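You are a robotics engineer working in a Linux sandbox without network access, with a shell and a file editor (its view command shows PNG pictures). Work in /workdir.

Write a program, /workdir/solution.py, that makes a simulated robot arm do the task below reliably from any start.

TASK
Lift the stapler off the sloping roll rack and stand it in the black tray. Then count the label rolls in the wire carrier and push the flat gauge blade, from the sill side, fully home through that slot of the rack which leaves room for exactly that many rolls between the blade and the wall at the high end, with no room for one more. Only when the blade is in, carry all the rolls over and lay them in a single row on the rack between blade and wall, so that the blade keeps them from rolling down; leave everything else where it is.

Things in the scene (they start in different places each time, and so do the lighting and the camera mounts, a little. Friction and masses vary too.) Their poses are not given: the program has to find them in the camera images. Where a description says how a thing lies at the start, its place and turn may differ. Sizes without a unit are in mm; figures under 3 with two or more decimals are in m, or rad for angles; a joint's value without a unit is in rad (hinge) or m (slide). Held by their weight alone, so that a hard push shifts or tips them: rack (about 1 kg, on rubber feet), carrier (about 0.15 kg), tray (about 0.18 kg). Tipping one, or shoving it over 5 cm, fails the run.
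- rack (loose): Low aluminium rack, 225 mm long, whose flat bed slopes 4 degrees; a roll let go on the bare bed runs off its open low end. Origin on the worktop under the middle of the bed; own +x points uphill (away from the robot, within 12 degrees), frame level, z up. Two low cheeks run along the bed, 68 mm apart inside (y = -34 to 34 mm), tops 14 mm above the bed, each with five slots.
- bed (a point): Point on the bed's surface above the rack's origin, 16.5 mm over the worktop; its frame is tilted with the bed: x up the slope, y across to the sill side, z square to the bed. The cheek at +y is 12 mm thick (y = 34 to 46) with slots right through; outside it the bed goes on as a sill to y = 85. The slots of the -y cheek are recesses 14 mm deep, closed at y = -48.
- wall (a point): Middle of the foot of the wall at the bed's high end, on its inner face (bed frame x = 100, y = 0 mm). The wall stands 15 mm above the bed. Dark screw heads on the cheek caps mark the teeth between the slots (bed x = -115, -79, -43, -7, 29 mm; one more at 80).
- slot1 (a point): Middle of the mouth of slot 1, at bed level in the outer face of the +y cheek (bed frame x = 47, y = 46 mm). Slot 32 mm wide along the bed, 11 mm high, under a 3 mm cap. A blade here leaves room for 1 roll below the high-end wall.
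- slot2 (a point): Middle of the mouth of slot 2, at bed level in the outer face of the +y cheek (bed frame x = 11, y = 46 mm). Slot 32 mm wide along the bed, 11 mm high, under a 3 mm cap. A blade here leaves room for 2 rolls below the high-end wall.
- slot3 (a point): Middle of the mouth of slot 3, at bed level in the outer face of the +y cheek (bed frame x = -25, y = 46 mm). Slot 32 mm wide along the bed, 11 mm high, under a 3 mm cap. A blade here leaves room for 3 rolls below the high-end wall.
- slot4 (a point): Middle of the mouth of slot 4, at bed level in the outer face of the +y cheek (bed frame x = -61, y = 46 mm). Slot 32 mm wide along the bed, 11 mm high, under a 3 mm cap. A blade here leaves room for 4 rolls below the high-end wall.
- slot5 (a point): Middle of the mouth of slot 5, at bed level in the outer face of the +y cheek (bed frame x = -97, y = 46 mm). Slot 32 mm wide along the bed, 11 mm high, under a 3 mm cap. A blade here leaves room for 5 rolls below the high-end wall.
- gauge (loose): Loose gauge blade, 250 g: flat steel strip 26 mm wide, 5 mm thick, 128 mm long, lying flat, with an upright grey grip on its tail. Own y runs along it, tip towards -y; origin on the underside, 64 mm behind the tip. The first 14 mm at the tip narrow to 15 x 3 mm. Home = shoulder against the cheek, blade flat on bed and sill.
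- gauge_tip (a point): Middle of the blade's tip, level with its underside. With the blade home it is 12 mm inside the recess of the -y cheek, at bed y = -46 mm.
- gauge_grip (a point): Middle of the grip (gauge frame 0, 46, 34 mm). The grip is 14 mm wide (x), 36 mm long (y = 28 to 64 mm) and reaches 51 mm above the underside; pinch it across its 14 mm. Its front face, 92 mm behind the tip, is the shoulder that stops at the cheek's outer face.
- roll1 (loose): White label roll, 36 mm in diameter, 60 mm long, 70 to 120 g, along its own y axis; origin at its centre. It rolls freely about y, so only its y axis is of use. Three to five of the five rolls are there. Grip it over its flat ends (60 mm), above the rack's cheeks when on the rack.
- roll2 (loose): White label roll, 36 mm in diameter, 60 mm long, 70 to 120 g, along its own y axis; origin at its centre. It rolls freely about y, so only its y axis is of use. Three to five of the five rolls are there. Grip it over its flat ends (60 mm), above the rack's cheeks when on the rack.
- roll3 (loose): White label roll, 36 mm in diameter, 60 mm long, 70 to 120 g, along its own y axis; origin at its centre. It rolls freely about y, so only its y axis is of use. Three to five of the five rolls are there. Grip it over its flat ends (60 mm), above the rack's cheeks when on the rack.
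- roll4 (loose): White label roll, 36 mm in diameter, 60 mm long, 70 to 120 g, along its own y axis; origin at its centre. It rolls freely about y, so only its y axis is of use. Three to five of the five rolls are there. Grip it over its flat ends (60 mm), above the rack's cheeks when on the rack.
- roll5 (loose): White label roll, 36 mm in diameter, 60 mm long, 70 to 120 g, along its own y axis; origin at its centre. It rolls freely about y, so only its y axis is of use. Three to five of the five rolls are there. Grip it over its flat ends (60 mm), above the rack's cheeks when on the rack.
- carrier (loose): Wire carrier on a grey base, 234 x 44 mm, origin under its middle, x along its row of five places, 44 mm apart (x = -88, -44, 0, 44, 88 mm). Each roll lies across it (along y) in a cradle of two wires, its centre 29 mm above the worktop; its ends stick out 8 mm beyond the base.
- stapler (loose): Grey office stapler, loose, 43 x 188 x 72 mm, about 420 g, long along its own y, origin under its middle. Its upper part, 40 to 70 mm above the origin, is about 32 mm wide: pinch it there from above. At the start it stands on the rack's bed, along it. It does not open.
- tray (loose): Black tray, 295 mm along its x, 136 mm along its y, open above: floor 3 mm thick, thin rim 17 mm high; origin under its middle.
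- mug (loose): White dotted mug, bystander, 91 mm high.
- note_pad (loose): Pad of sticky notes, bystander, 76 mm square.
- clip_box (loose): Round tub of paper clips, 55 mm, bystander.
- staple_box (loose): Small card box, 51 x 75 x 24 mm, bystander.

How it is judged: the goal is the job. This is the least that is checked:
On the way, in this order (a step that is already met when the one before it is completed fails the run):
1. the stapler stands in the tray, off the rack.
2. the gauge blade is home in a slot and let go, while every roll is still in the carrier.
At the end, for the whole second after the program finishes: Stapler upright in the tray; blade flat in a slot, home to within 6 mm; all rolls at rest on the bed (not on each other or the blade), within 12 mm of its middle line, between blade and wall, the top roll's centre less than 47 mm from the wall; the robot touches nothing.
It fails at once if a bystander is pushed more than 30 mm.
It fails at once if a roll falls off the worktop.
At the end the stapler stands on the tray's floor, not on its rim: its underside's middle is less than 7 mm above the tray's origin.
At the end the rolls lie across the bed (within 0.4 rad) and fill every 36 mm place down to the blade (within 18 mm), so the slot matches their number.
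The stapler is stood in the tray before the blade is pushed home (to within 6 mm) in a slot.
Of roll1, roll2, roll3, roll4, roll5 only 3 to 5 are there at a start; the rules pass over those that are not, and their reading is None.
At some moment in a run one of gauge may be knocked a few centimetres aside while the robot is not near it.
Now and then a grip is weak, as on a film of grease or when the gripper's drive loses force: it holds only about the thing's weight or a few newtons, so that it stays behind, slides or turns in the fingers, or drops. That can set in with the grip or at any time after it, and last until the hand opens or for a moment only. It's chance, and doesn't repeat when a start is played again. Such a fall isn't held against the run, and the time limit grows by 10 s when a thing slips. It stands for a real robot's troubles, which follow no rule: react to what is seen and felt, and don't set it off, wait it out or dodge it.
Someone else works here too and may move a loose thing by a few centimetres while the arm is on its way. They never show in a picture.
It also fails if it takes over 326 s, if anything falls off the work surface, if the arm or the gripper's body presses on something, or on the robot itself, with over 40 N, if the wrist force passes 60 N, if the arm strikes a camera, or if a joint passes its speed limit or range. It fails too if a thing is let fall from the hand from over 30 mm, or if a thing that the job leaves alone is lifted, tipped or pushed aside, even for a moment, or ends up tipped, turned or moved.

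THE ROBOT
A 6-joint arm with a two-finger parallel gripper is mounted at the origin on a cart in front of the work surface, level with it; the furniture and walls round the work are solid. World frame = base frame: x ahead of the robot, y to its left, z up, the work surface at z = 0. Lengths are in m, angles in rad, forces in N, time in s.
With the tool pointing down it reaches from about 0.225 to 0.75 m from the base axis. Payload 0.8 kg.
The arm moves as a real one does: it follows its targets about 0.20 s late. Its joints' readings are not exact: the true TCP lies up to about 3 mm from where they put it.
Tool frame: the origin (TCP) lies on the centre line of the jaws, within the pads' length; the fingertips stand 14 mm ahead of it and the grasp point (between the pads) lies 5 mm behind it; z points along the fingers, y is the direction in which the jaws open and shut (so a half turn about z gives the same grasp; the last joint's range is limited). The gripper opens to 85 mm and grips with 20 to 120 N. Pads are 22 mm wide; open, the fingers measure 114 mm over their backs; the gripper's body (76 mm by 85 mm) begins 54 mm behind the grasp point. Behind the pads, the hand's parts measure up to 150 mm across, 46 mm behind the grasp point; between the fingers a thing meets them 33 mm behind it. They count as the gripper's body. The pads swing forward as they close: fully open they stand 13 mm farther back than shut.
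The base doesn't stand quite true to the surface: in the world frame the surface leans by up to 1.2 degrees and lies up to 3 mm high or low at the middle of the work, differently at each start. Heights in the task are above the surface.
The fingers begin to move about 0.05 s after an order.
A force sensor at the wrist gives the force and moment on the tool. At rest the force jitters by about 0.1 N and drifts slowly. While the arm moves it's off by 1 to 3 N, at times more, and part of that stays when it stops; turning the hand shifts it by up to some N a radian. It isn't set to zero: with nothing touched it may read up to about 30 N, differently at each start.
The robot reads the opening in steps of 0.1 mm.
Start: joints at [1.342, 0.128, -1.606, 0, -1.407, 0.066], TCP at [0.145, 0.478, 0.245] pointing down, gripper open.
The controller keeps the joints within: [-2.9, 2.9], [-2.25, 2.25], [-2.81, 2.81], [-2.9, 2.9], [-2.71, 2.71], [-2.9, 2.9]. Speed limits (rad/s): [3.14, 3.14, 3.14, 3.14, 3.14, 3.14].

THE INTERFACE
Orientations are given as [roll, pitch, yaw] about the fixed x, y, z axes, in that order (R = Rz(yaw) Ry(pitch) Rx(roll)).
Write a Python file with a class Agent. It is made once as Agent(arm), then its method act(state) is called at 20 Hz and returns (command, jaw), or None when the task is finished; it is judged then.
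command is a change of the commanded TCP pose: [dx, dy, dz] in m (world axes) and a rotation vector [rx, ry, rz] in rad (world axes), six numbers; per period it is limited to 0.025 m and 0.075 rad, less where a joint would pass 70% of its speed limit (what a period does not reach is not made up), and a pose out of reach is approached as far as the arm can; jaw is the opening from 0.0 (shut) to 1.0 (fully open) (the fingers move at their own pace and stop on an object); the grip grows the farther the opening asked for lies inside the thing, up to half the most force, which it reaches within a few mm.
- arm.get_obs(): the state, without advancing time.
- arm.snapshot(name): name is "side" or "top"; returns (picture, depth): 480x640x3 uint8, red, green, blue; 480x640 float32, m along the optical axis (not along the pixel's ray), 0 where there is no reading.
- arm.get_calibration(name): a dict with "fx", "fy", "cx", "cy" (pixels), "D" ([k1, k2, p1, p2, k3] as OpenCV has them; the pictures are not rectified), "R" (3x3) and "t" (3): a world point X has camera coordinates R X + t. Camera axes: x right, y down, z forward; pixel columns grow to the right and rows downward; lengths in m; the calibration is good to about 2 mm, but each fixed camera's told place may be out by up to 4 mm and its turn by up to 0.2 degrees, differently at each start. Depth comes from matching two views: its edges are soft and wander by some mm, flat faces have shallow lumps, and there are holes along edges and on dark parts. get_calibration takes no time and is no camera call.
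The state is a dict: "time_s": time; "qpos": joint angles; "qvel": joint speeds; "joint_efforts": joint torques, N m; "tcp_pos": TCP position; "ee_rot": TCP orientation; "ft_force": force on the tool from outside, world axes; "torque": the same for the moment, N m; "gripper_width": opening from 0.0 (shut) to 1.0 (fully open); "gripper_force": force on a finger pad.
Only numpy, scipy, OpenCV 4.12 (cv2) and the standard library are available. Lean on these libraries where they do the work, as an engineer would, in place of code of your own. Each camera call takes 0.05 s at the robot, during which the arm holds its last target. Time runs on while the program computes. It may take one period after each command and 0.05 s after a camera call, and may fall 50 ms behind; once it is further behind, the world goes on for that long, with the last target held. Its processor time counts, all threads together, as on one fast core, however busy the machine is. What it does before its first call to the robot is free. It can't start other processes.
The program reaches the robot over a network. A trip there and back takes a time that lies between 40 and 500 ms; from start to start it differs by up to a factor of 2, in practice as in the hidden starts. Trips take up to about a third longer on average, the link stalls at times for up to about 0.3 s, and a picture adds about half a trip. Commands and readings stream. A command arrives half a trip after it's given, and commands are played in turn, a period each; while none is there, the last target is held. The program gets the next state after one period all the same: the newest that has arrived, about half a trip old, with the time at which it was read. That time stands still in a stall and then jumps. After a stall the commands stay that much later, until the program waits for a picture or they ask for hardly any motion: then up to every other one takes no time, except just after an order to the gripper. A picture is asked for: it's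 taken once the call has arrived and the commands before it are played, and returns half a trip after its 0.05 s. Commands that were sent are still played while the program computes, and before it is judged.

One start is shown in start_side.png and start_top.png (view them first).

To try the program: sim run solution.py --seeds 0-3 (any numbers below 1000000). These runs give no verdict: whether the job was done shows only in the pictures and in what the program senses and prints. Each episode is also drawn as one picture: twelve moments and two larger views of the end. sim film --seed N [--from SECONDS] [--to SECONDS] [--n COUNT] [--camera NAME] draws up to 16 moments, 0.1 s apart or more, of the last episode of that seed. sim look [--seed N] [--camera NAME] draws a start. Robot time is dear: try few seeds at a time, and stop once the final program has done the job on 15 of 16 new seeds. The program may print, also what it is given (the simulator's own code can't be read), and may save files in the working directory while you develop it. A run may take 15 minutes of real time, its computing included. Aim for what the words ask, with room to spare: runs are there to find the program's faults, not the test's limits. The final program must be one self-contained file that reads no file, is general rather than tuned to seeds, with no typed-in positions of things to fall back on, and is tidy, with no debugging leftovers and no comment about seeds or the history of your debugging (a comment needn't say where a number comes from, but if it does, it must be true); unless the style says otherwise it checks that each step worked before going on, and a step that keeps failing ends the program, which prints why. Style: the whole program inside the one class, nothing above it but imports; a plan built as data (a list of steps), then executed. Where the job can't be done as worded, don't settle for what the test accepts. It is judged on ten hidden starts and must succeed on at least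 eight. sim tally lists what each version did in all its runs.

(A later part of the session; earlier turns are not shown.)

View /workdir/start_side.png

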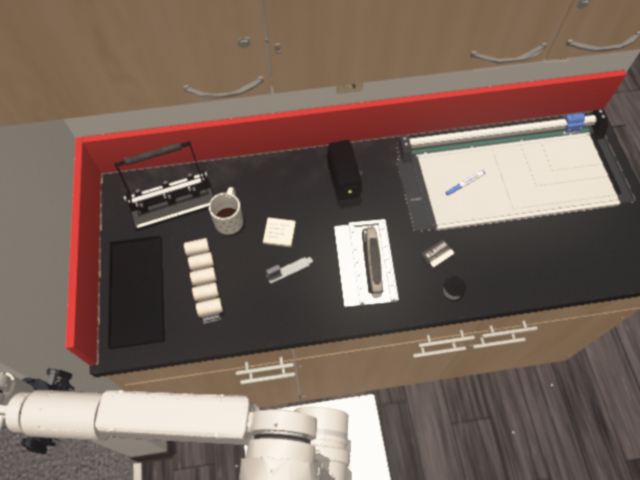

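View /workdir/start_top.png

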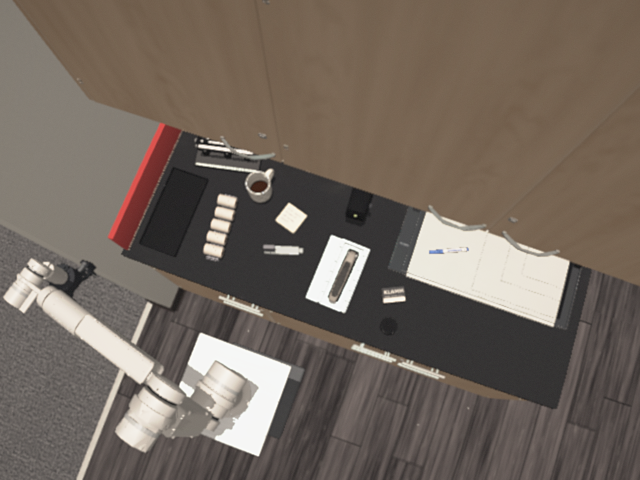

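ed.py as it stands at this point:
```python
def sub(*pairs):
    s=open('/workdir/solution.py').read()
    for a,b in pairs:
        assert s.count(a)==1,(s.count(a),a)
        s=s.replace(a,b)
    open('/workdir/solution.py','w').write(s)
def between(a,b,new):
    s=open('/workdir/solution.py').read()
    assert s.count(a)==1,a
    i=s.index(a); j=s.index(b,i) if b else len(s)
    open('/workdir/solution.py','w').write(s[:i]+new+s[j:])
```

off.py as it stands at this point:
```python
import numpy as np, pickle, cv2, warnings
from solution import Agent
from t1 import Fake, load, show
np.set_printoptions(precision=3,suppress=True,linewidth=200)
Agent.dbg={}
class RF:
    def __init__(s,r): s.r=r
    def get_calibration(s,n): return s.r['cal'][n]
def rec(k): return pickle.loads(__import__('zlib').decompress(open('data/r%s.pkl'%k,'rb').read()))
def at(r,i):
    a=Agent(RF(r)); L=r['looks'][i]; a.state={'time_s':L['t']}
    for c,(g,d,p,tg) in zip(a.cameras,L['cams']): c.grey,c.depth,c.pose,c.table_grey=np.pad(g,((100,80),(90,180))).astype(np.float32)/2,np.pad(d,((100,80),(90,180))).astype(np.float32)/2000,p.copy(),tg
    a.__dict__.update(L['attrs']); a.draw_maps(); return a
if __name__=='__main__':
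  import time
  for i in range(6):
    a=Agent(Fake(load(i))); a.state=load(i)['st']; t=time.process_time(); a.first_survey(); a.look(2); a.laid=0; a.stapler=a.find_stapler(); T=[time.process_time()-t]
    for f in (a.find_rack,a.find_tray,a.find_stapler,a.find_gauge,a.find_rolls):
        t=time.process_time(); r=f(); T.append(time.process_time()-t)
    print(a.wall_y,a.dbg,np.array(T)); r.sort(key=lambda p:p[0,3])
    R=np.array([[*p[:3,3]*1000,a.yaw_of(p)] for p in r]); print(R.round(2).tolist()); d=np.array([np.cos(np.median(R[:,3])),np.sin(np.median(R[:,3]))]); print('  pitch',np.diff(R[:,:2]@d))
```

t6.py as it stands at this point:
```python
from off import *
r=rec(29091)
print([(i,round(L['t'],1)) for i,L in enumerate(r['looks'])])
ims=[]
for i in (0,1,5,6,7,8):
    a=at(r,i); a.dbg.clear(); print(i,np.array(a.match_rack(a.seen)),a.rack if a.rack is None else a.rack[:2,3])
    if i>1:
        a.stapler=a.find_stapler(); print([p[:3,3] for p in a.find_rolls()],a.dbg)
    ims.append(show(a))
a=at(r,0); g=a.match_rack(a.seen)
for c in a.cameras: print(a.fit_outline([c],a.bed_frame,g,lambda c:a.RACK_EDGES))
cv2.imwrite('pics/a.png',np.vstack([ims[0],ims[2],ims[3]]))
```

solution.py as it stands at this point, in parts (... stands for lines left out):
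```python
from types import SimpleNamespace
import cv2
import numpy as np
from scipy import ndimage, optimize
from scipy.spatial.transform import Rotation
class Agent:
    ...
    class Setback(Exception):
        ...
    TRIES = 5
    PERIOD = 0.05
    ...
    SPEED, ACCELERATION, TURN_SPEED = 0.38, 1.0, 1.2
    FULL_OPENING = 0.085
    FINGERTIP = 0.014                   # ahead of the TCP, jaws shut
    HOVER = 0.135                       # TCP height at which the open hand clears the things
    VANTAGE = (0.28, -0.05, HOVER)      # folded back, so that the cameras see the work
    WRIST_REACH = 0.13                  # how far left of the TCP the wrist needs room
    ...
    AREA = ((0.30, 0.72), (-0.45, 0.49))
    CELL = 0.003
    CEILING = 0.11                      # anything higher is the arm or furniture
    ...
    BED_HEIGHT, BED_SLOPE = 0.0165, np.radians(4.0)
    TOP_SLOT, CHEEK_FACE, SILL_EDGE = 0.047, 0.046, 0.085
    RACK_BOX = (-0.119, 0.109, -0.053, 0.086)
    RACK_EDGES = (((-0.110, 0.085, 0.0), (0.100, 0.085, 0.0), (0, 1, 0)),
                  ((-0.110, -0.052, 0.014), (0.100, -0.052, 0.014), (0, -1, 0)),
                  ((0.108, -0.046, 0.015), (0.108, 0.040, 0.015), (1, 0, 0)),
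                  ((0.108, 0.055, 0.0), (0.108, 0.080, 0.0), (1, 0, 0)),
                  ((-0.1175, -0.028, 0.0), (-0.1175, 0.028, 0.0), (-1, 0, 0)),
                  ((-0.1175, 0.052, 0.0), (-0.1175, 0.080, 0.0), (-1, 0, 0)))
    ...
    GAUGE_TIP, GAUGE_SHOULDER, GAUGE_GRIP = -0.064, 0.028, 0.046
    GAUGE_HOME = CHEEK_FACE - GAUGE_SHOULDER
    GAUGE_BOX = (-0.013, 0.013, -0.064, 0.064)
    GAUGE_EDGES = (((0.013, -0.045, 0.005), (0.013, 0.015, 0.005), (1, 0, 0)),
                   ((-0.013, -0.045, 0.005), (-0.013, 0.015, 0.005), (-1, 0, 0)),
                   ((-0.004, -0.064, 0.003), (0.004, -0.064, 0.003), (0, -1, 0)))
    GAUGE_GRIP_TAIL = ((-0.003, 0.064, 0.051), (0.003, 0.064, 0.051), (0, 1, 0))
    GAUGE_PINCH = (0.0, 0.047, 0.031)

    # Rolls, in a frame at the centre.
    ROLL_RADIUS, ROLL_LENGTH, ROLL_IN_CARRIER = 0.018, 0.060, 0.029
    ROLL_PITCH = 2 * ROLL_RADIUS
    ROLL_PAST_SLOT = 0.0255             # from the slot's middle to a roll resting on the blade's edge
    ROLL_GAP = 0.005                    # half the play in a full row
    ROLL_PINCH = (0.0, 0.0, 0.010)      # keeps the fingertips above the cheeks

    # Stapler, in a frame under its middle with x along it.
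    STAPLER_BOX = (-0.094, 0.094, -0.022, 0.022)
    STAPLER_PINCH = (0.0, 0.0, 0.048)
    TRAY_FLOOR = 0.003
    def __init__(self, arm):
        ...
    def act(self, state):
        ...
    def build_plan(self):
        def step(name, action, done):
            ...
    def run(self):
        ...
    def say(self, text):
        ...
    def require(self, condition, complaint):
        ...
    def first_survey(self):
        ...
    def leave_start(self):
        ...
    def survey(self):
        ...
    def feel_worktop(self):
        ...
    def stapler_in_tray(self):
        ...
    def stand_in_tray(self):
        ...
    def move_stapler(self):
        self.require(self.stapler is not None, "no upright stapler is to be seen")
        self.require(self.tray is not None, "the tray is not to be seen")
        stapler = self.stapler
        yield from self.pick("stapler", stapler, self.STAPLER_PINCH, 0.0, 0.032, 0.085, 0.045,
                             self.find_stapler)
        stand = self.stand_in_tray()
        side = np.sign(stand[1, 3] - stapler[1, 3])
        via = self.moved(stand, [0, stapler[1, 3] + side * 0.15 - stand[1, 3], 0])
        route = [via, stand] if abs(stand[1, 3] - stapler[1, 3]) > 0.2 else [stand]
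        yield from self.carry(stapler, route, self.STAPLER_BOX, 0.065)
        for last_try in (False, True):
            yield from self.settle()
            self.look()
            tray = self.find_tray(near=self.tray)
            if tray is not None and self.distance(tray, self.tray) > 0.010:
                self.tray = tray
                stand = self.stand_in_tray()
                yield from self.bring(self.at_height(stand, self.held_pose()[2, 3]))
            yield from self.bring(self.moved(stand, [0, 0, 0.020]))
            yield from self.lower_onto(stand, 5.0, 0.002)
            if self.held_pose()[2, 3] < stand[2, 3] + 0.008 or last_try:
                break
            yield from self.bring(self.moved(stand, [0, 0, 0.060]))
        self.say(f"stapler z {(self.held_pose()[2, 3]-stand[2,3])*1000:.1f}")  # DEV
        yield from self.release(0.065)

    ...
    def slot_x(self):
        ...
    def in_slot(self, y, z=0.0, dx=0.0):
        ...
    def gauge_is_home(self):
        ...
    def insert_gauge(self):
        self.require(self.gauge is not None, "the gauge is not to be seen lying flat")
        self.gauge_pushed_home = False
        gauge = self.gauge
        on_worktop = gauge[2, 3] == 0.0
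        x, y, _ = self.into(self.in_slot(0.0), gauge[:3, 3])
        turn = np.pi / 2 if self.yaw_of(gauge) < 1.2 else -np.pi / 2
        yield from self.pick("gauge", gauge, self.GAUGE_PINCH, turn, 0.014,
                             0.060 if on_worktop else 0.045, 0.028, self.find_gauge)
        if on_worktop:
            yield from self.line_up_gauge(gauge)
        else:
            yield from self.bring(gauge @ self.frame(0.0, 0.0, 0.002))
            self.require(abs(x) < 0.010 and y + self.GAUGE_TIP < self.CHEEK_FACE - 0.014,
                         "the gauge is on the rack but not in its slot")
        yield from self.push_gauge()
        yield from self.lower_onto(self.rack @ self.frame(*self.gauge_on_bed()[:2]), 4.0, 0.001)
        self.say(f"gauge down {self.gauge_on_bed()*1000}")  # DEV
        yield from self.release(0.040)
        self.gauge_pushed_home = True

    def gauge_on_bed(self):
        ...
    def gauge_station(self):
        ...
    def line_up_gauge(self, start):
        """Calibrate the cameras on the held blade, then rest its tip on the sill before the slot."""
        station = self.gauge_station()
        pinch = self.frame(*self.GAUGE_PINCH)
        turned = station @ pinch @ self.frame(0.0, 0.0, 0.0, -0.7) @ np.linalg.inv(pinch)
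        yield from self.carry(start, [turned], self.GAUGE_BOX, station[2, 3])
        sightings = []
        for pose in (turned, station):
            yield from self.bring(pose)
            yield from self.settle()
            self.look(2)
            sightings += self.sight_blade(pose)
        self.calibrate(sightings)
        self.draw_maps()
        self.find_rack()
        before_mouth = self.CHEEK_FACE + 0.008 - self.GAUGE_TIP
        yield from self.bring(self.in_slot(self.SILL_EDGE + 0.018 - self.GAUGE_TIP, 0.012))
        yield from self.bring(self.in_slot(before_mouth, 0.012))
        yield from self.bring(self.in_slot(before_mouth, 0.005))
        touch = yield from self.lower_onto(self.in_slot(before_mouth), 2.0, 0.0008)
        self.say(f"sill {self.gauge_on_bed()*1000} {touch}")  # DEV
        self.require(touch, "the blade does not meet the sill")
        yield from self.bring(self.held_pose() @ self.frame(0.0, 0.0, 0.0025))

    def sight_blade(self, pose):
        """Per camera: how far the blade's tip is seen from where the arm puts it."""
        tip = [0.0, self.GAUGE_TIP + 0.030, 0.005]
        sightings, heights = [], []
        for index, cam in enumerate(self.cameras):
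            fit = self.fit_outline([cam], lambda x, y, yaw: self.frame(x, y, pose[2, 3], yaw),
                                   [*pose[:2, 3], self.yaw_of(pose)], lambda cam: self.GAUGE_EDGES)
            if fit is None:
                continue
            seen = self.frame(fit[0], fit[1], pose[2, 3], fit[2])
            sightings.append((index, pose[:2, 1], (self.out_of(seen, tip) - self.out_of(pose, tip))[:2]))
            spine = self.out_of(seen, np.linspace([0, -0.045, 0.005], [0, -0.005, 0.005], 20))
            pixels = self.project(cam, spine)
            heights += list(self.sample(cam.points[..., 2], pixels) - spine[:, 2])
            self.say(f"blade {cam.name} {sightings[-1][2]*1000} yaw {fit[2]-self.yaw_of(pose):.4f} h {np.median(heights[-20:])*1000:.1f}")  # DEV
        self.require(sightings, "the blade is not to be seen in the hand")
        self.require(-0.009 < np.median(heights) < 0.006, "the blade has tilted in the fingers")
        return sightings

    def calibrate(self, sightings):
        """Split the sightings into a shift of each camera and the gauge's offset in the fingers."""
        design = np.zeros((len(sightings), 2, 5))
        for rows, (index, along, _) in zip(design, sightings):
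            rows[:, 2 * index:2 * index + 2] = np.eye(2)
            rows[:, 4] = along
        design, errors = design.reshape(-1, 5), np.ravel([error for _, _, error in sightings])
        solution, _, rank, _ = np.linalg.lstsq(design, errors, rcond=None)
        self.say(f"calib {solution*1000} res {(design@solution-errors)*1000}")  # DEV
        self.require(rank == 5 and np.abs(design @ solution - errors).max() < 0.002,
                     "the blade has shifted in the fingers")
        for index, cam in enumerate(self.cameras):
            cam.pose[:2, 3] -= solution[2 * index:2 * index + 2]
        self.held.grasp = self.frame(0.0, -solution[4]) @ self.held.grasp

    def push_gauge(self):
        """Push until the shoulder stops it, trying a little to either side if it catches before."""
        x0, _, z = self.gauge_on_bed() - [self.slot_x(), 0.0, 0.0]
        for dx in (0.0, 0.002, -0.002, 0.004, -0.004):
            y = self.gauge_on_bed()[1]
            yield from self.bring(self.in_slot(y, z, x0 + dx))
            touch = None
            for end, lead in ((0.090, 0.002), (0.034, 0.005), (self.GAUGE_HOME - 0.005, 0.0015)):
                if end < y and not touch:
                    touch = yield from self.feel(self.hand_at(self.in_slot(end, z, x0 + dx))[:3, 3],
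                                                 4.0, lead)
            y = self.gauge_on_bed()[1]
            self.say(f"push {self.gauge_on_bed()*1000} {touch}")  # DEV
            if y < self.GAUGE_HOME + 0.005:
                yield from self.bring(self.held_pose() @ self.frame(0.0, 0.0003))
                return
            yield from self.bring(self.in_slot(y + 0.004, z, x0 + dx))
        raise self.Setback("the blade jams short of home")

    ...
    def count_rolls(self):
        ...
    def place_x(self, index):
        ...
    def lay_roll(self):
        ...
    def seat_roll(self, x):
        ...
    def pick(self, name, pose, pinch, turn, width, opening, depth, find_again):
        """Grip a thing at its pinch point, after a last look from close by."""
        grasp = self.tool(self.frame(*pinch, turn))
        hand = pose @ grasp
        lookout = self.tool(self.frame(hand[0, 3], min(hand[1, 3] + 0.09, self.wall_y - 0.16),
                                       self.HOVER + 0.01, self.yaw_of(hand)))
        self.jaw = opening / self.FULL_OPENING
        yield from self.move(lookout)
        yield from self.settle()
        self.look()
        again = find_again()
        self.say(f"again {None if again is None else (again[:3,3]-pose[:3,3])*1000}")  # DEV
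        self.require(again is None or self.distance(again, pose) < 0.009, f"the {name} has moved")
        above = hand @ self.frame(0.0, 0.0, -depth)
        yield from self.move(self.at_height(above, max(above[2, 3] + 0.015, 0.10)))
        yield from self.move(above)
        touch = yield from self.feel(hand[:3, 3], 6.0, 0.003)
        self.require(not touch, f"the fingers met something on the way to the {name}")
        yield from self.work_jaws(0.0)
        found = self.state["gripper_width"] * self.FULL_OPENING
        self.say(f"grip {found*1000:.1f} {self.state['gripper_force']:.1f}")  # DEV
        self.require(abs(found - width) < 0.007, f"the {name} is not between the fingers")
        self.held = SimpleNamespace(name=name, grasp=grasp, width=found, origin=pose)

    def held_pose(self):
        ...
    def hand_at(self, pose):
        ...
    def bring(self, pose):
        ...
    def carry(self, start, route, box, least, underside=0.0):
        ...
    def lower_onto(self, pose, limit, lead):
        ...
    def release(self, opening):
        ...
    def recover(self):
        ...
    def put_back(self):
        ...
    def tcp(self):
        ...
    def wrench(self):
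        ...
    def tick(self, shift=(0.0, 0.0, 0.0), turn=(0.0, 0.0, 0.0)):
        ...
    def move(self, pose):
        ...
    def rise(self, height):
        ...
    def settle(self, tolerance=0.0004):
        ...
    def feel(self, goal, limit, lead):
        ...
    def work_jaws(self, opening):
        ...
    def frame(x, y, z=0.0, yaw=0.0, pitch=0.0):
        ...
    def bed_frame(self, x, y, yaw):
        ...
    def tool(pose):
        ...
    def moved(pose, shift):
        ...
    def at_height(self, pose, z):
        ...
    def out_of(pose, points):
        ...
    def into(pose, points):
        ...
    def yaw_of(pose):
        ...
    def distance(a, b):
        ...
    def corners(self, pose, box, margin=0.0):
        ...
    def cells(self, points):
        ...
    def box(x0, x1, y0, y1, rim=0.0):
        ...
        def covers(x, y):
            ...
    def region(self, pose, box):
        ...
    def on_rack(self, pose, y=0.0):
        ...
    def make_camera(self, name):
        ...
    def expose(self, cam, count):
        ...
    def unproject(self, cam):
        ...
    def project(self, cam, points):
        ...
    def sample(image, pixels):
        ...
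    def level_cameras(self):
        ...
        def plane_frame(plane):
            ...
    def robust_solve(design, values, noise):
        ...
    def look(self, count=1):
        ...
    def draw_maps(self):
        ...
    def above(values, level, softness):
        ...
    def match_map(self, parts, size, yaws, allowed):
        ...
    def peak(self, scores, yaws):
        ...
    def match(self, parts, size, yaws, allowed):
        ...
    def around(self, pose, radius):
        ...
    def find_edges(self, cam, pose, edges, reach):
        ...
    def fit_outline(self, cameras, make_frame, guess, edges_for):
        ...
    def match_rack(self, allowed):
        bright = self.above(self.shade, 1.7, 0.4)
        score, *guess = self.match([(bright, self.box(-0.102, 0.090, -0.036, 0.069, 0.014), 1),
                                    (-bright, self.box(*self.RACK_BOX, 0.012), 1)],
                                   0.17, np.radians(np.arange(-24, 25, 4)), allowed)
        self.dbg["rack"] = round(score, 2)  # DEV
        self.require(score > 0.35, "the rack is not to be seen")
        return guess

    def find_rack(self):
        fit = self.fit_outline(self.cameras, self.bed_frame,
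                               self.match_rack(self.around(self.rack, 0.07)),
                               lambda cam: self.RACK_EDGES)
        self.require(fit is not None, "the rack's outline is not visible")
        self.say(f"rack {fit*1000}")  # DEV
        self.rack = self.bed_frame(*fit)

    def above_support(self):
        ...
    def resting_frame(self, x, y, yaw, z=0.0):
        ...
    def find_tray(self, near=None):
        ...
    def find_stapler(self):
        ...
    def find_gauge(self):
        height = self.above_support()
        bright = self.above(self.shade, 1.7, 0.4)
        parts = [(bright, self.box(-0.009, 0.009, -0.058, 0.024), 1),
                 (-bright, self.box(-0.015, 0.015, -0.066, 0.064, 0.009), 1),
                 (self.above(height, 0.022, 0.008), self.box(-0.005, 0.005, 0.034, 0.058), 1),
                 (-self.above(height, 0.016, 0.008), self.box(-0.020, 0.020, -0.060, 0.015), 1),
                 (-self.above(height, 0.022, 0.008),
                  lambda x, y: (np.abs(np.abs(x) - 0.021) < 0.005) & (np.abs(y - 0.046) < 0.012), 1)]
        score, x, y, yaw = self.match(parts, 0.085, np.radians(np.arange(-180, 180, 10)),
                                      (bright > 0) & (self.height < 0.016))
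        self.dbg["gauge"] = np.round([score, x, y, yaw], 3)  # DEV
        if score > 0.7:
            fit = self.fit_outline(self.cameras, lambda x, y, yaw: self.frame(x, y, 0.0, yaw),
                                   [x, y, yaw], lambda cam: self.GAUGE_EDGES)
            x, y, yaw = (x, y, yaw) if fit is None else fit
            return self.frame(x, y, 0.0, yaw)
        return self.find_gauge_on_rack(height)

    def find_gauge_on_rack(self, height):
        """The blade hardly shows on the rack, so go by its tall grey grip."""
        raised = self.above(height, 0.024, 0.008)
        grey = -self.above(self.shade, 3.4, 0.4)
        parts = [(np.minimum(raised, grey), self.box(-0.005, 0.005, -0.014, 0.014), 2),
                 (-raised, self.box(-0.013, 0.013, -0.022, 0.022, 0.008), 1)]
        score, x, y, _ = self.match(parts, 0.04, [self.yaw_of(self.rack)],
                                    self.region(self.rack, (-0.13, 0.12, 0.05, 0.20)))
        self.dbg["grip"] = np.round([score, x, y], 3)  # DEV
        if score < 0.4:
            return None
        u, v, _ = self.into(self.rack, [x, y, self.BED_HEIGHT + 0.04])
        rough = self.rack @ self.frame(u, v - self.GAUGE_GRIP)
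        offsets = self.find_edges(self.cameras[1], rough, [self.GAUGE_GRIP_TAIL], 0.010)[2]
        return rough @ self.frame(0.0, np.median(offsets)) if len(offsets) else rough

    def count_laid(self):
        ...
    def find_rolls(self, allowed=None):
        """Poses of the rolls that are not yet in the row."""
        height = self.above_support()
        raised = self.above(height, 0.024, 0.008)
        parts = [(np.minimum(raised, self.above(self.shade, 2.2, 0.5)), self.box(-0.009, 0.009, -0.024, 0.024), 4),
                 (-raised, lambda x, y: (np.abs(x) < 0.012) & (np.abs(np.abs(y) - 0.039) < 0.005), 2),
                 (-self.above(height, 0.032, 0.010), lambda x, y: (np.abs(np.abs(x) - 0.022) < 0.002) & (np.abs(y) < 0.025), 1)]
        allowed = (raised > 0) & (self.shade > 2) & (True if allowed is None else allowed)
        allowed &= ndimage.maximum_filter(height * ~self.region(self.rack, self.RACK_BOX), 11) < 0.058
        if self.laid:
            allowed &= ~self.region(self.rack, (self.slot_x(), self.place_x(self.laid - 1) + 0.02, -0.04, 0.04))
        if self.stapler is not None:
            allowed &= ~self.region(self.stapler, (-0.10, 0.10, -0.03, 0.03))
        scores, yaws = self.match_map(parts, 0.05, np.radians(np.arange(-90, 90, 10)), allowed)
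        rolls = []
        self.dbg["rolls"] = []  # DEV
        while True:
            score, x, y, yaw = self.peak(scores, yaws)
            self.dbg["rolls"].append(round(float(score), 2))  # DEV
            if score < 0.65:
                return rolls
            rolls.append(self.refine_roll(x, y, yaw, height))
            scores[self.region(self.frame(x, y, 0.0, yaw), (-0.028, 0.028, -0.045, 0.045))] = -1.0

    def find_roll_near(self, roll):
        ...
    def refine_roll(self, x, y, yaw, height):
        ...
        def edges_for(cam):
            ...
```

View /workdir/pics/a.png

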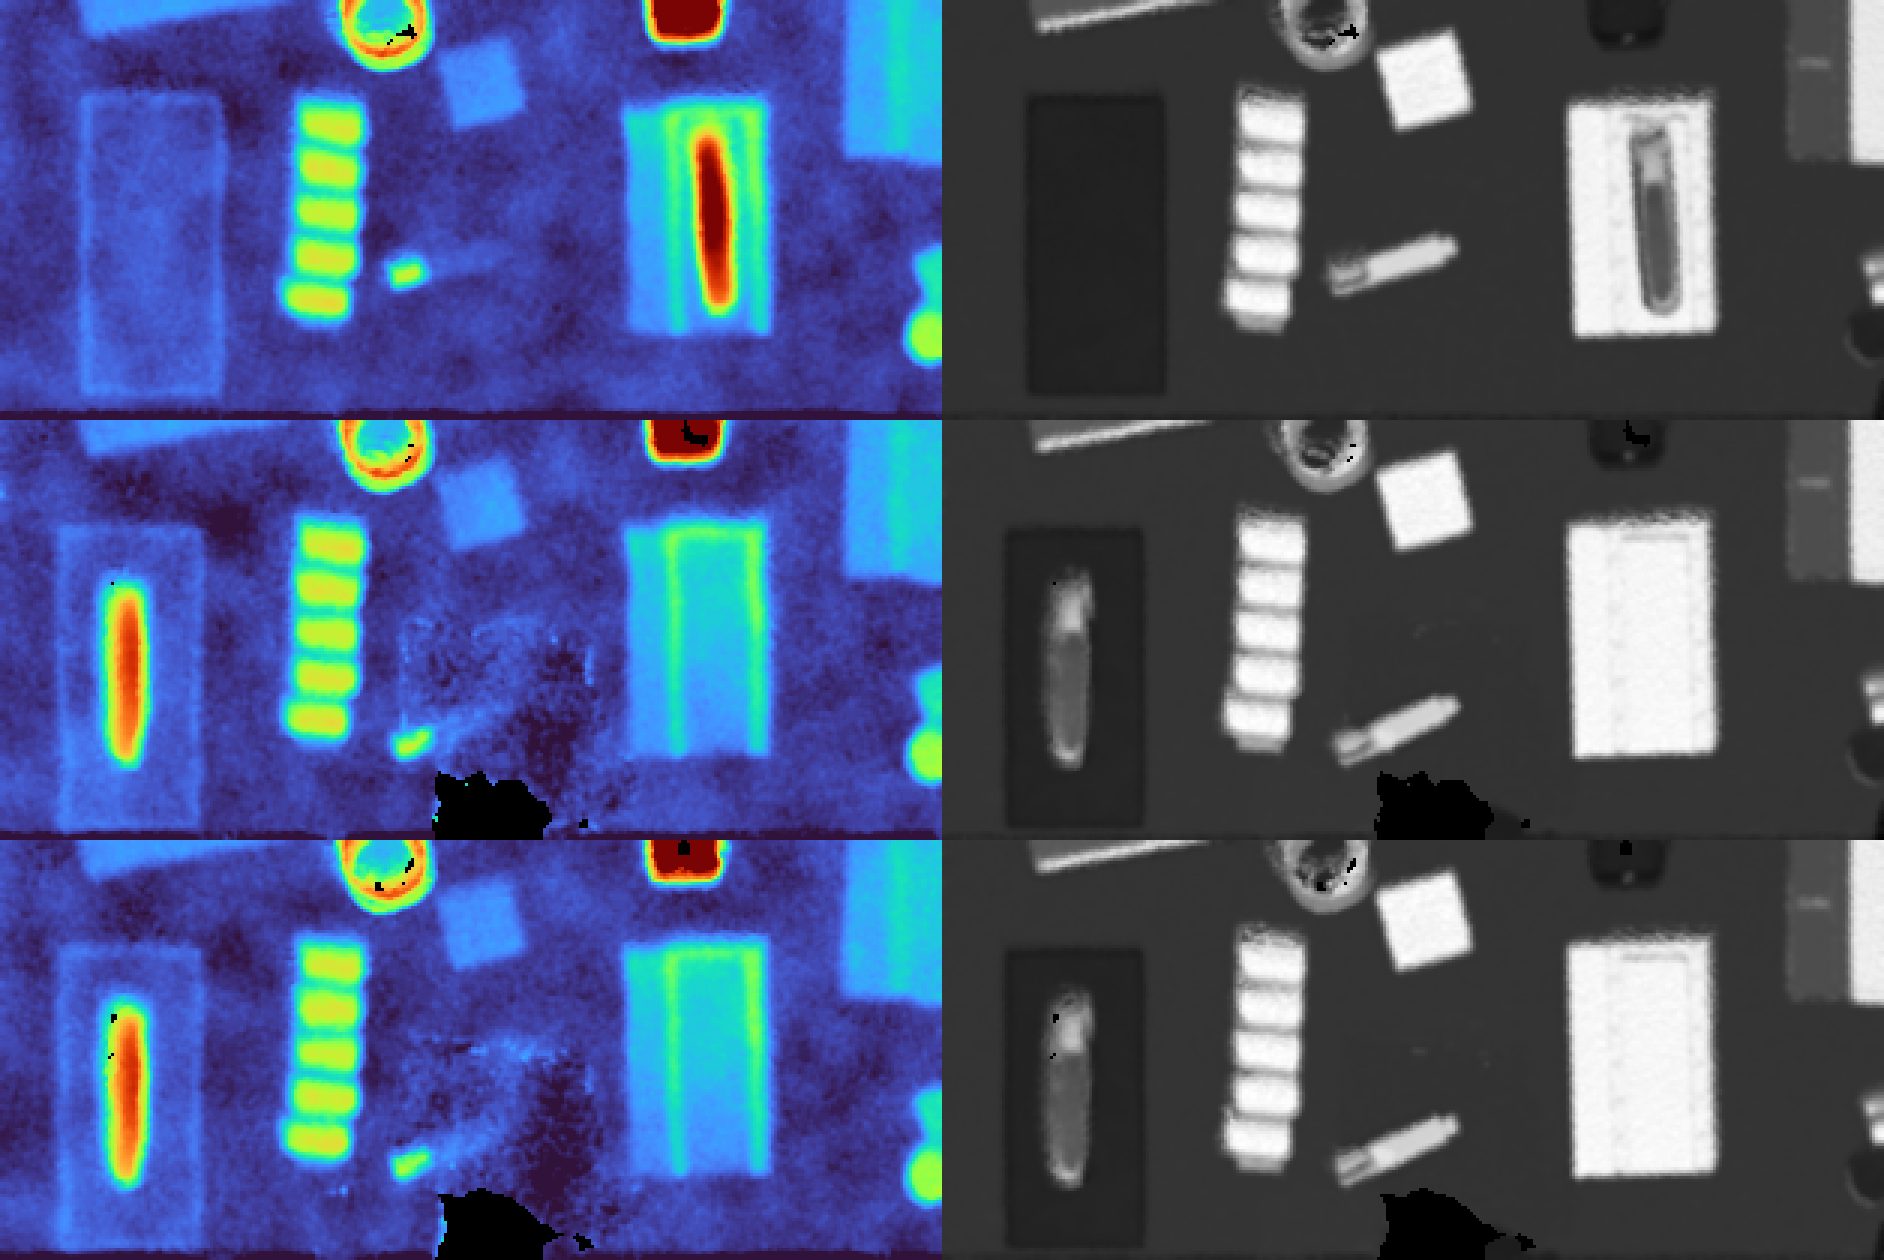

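```bash
cd /workdir; python3 - <<'E'
from ed import *
sub(("""self.box(-0.102, 0.090, -0.036, 0.069, 0.014), 1),
                                    (-bright, self.box(*self.RACK_BOX, 0.012), 1)],
                                   0.17,""","""self.box(-0.108, 0.097, -0.042, 0.075, 0.012), 1),
                                    (-bright, self.box(-0.123, 0.112, -0.057, 0.090, 0.012), 1)],
                                   0.17,"""),
("""        fit = self.fit_outline(self.cameras, self.bed_frame,
                               self.match_rack(self.around(self.rack, 0.07)),
                               lambda cam: self.RACK_EDGES)
        self.require(fit is not None, "the rack's outline is not visible")
""","""        rough = self.match_rack(self.around(self.rack, 0.07))
        for guess in ([*self.rack[:2, 3], self.yaw_of(self.rack)], rough):
            fit = self.fit_outline(self.cameras, self.bed_frame, guess, lambda cam: self.RACK_EDGES)
            if fit is not None and np.linalg.norm((fit - rough)[:2]) < 0.010:
                break
        else:
            raise self.Setback("the rack's outline is not visible")
"""),
("""        bright = self.above(self.shade, 1.7, 0.4)
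        parts = [(bright, self.box(-0.009""","""        off_rack = ~self.region(self.rack, np.add(self.RACK_BOX, [-0.006, 0.006, -0.006, 0.006]))
        bright = self.above(self.shade, 1.7, 0.4) * off_rack
        parts = [(bright, self.box(-0.009"""),
("""        grey = -self.above(self.shade, 3.4, 0.4)
        parts = [(np.minimum(raised, grey), self.box(-0.005""","""        parts = [(raised, self.box(-0.005"""),
("""            allowed &= ~self.region(self.stapler, (-0.10, 0.10, -0.03, 0.03))
""","""            allowed &= ~self.region(self.stapler, (-0.10, 0.10, -0.03, 0.03))
        if self.gauge is not None:
            allowed &= ~self.region(self.gauge, (-0.014, 0.014, 0.005, 0.070))
"""),
("if score < 0.65:\n                return rolls","if score < 0.68:\n                return rolls"),
("""            for end, lead in ((0.090, 0.002), (0.034, 0.005), (self.GAUGE_HOME - 0.005, 0.0015)):
                if end < y and not touch:
                    touch = yield from self.feel(self.hand_at(self.in_slot(end, z, x0 + dx))[:3, 3],
                                                 4.0, lead)
""","""            for end, limit, lead in self.GAUGE_STROKES:
                if end < y - 0.001 and not touch:
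                    goal = self.hand_at(self.in_slot(end, z, x0 + dx))[:3, 3]
                    touch = yield from self.feel(goal, limit, lead)
"""),
("    GAUGE_PINCH = (0.0, 0.047, 0.031)\n","""    GAUGE_PINCH = (0.0, 0.047, 0.031)
    # Through the near cheek, across the bed, into the far cheek: (bed y reached, force, lead).
    # The forces lie below the 3 N or so that turn the rack.
    GAUGE_STROKES = ((0.090, 1.8, 0.002), (0.034, 2.4, 0.005), (GAUGE_HOME - 0.003, 1.8, 0.0015))
"""),
("0.060 if on_worktop else 0.045, 0.028,","0.060 if on_worktop else 0.045, 0.032,"),
("0.032, 0.085, 0.045,","0.032, 0.085, 0.034,"),
("""        self.require(again is None or self.distance(again, pose) < 0.009, f"the {name} has moved")
""","""        hidden = again is None and not self.seen[self.around(pose, 0.03)].all()
        self.require(hidden or again is not None and self.distance(again, pose) < 0.010,
                     f"the {name} has moved")
"""),
("""        for index, cam in enumerate(self.cameras):
            cam.pose[:2, 3] -= solution[2 * index:2 * index + 2]
""","""        for cam, shift in zip(self.cameras, solution[:4].reshape(2, 2)):
            cam.pose[:2, 3] -= shift
"""),
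)
between("        yield from self.bring(self.in_slot(self.SILL_EDGE + 0.018","    def sight_blade",'''        yield from self.bring(self.in_slot(self.SILL_EDGE + 0.018 - self.GAUGE_TIP, 0.014))
        yield from self.bring(self.in_slot(before_mouth, 0.014))
        yield from self.bring(self.in_slot(before_mouth, 0.010))
        touch = yield from self.lower_onto(self.in_slot(before_mouth), 1.8, 0.0012)
        sag = self.gauge_on_bed()[2]
        self.say(f"sill {self.gauge_on_bed()*1000} {touch}")  # DEV
        self.require(touch and sag < 0.007, "the blade does not meet the sill where it should")
        # A blade that hangs lower than assumed was sighted too near the cameras.
        shifts = [sag * (cam.pose - station)[:2, 3] / cam.pose[2, 3] for cam in self.cameras]
        for cam, shift in zip(self.cameras, shifts):
            cam.pose[:2, 3] += shift
        self.rack = self.moved(self.rack, [*np.mean(shifts, axis=0), 0.0])
        yield from self.bring(self.in_slot(before_mouth, sag + 0.0025))

''')
E
cat > t6.py <<'E'
from off import *
import glob
Agent.say=lambda s,t:None
for k in (29091,11983,6618,17238,11844):
  r=rec(k); print(k)
  for i,L in enumerate(r['looks']):
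    if i==0 or L['attrs']['target'][2,3]<.07: continue
    a=at(r,i); a.dbg.clear(); g=a.match_rack(a.around(a.rack,.07))
    try: a.find_rack()
    except Exception as e: print('  FAIL',e)
    s='  %d %.2f %s'%(i,a.dbg['rack'],((np.array(g)-[*a.rack[:2,3],a.yaw_of(a.rack)])*1000).round(0))
    if abs(L['attrs']['target'][0,3]-.28)<.01:
        a.gauge=a.find_gauge(); a.stapler=a.find_stapler(); a.laid=a.count_laid(); a.find_rolls(); s+=str([a.dbg.get(k) for k in('gauge','grip','rolls')])
    print(s)
E
python3 t6.py
```

```text
29091
  1 0.84 [  5.  -0. -32.][array([0.894, 0.453, 0.039, 0.175]), None, [0.97, 0.96, 0.95, 0.94, 0.91, 0.23]]
  2 0.85 [  5.  -0. -32.][array([0.879, 0.453, 0.039, 0.175]), None, [0.96, 0.96, 0.94, 0.94, 0.9, 0.38]]
  3 0.87 [  2.  -3. -30.]
  4 0.86 [  5.  -0. -32.]
  5 0.82 [  5.  -0. -32.][array([0.915, 0.411, 0.036, 0.349]), None, [0.96, 0.96, 0.94, 0.93, 0.93, 0.26]]
  6 0.84 [  5.  -0. -32.][array([0.917, 0.411, 0.036, 0.349]), None, [0.96, 0.96, 0.94, 0.94, 0.9, 0.34]]
  7 0.84 [  5.  -0. -32.][array([0.916, 0.411, 0.036, 0.349]), None, [0.97, 0.96, 0.96, 0.95, 0.93, 0.34]]
  8 0.86 [  5.  -0. -32.][array([0.92 , 0.411, 0.036, 0.349]), None, [0.96, 0.96, 0.95, 0.94, 0.92, 0.39]]
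  9 0.84 [  5.  -0. -32.][array([0.917, 0.411, 0.036, 0.349]), None, [0.97, 0.95, 0.94, 0.94, 0.92, 0.37]]
  10 0.82 [  5.  -0. -32.][array([0.919, 0.411, 0.036, 0.349]), None, [0.97, 0.96, 0.96, 0.95, 0.94, 0.5]]
  11 0.82 [  5.  -0. -32.][array([0.918, 0.411, 0.036, 0.349]), None, [0.97, 0.96, 0.95, 0.93, 0.9, 0.25]]
  12 0.85 [  5.  -0. -32.]
  16 0.82 [ 4.  0. 11.][array([0.585, 0.669, 0.033, 0.   ]), array([ 0.999,  0.402, -0.168]), [0.97, 0.96, 0.96, 0.94, 0.93, 0.53]]
  17 0.81 [ 4.  0. 11.]
  18 0.80 [ 4.  0. 11.][array([0.569, 0.669, 0.033, 0.   ]), array([ 0.996,  0.402, -0.168]), [0.97, 0.96, 0.96, 0.93, 0.91, 0.32]]
  19 0.79 [ 4.  0. 11.]
  20 0.79 [ 4. -3. 11.][array([0.588, 0.669, 0.033, 0.   ]), array([ 0.997,  0.402, -0.168]), [0.96, 0.95, 0.95, 0.94, 0.91, 0.22]]
  21 0.80 [ 4.  0. 11.]
  22 0.78 [ 4.  0. 11.][array([0.563, 0.669, 0.039, 0.175]), array([ 0.992,  0.405, -0.168]), [0.97, 0.97, 0.95, 0.95, 0.93, 0.42]]
  23 0.82 [ 4.  0. 11.]
  24 0.79 [ 4.  0. 11.][array([0.586, 0.669, 0.039, 0.175]), array([ 0.999,  0.402, -0.168]), [0.98, 0.95, 0.95, 0.95, 0.91, 0.52]]
11983
  1 0.79 [  4.  -3. -20.][array([ 0.921,  0.459,  0.018, -0.175]), None, [0.99, 0.97, 0.95, 0.94, 0.93, 0.31]]
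  2 0.77 [  1.  -3. -20.][array([ 0.912,  0.462,  0.066, -0.175]), None, [0.99, 0.97, 0.97, 0.95, 0.94, 0.33]]
  3 0.82 [  1.  -2. -21.]
  4 0.77 [  1.  -3. -20.]
  5 0.76 [  1.  -3. -20.][array([ 0.923,  0.462,  0.066, -0.175]), None, [0.99, 0.97, 0.96, 0.94, 0.92, 0.32]]
  6 0.77 [  1.  -3. -20.][array([ 0.919,  0.462,  0.066, -0.175]), None, [0.99, 0.97, 0.95, 0.95, 0.93, 0.33]]
  7 0.77 [  1.  -3. -20.][array([ 0.914,  0.459,  0.063, -0.175]), None, [0.99, 0.98, 0.97, 0.95, 0.95, 0.32]]
  8 0.81 [  4.  -3. -20.]
  12 0.79 [ 6. -2. 27.][array([ 0.48 ,  0.66 ,  0.009, -2.793]), array([ 1.   ,  0.399, -0.189]), [0.98, 0.96, 0.95, 0.93, 0.93, 0.37]]
  13 0.75 [  3.  -5. -43.]
  14 0.75 [  3.  -5. -43.][array([ 0.511,  0.612, -0.273,  0.175]), array([ 0.999,  0.396, -0.183]), [1.0, 0.98, 0.96, 0.95, 0.93, 0.31]]
  15 0.75 [ 6. -2. 26.]
Traceback (most recent call last):
  File "/workdir/t6.py", line 8, in <module>
    a=at(r,i); a.dbg.clear(); g=a.match_rack(a.around(a.rack,.07))
                                ~~~~~~~~~~~~^^^^^^^^^^^^^^^^^^^^^^
  File "/workdir/solution.py", line 847, in match_rack
    self.require(score > 0.35, "the rack is not to be seen")
    ~~~~~~~~~~~~^^^^^^^^^^^^^^^^^^^^^^^^^^^^^^^^^^^^^^^^^^^^
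  File "/workdir/solution.py", line 138, in require
    raise self.Setback(complaint)
solution.Agent.Setback: the rack is not to be seen
```

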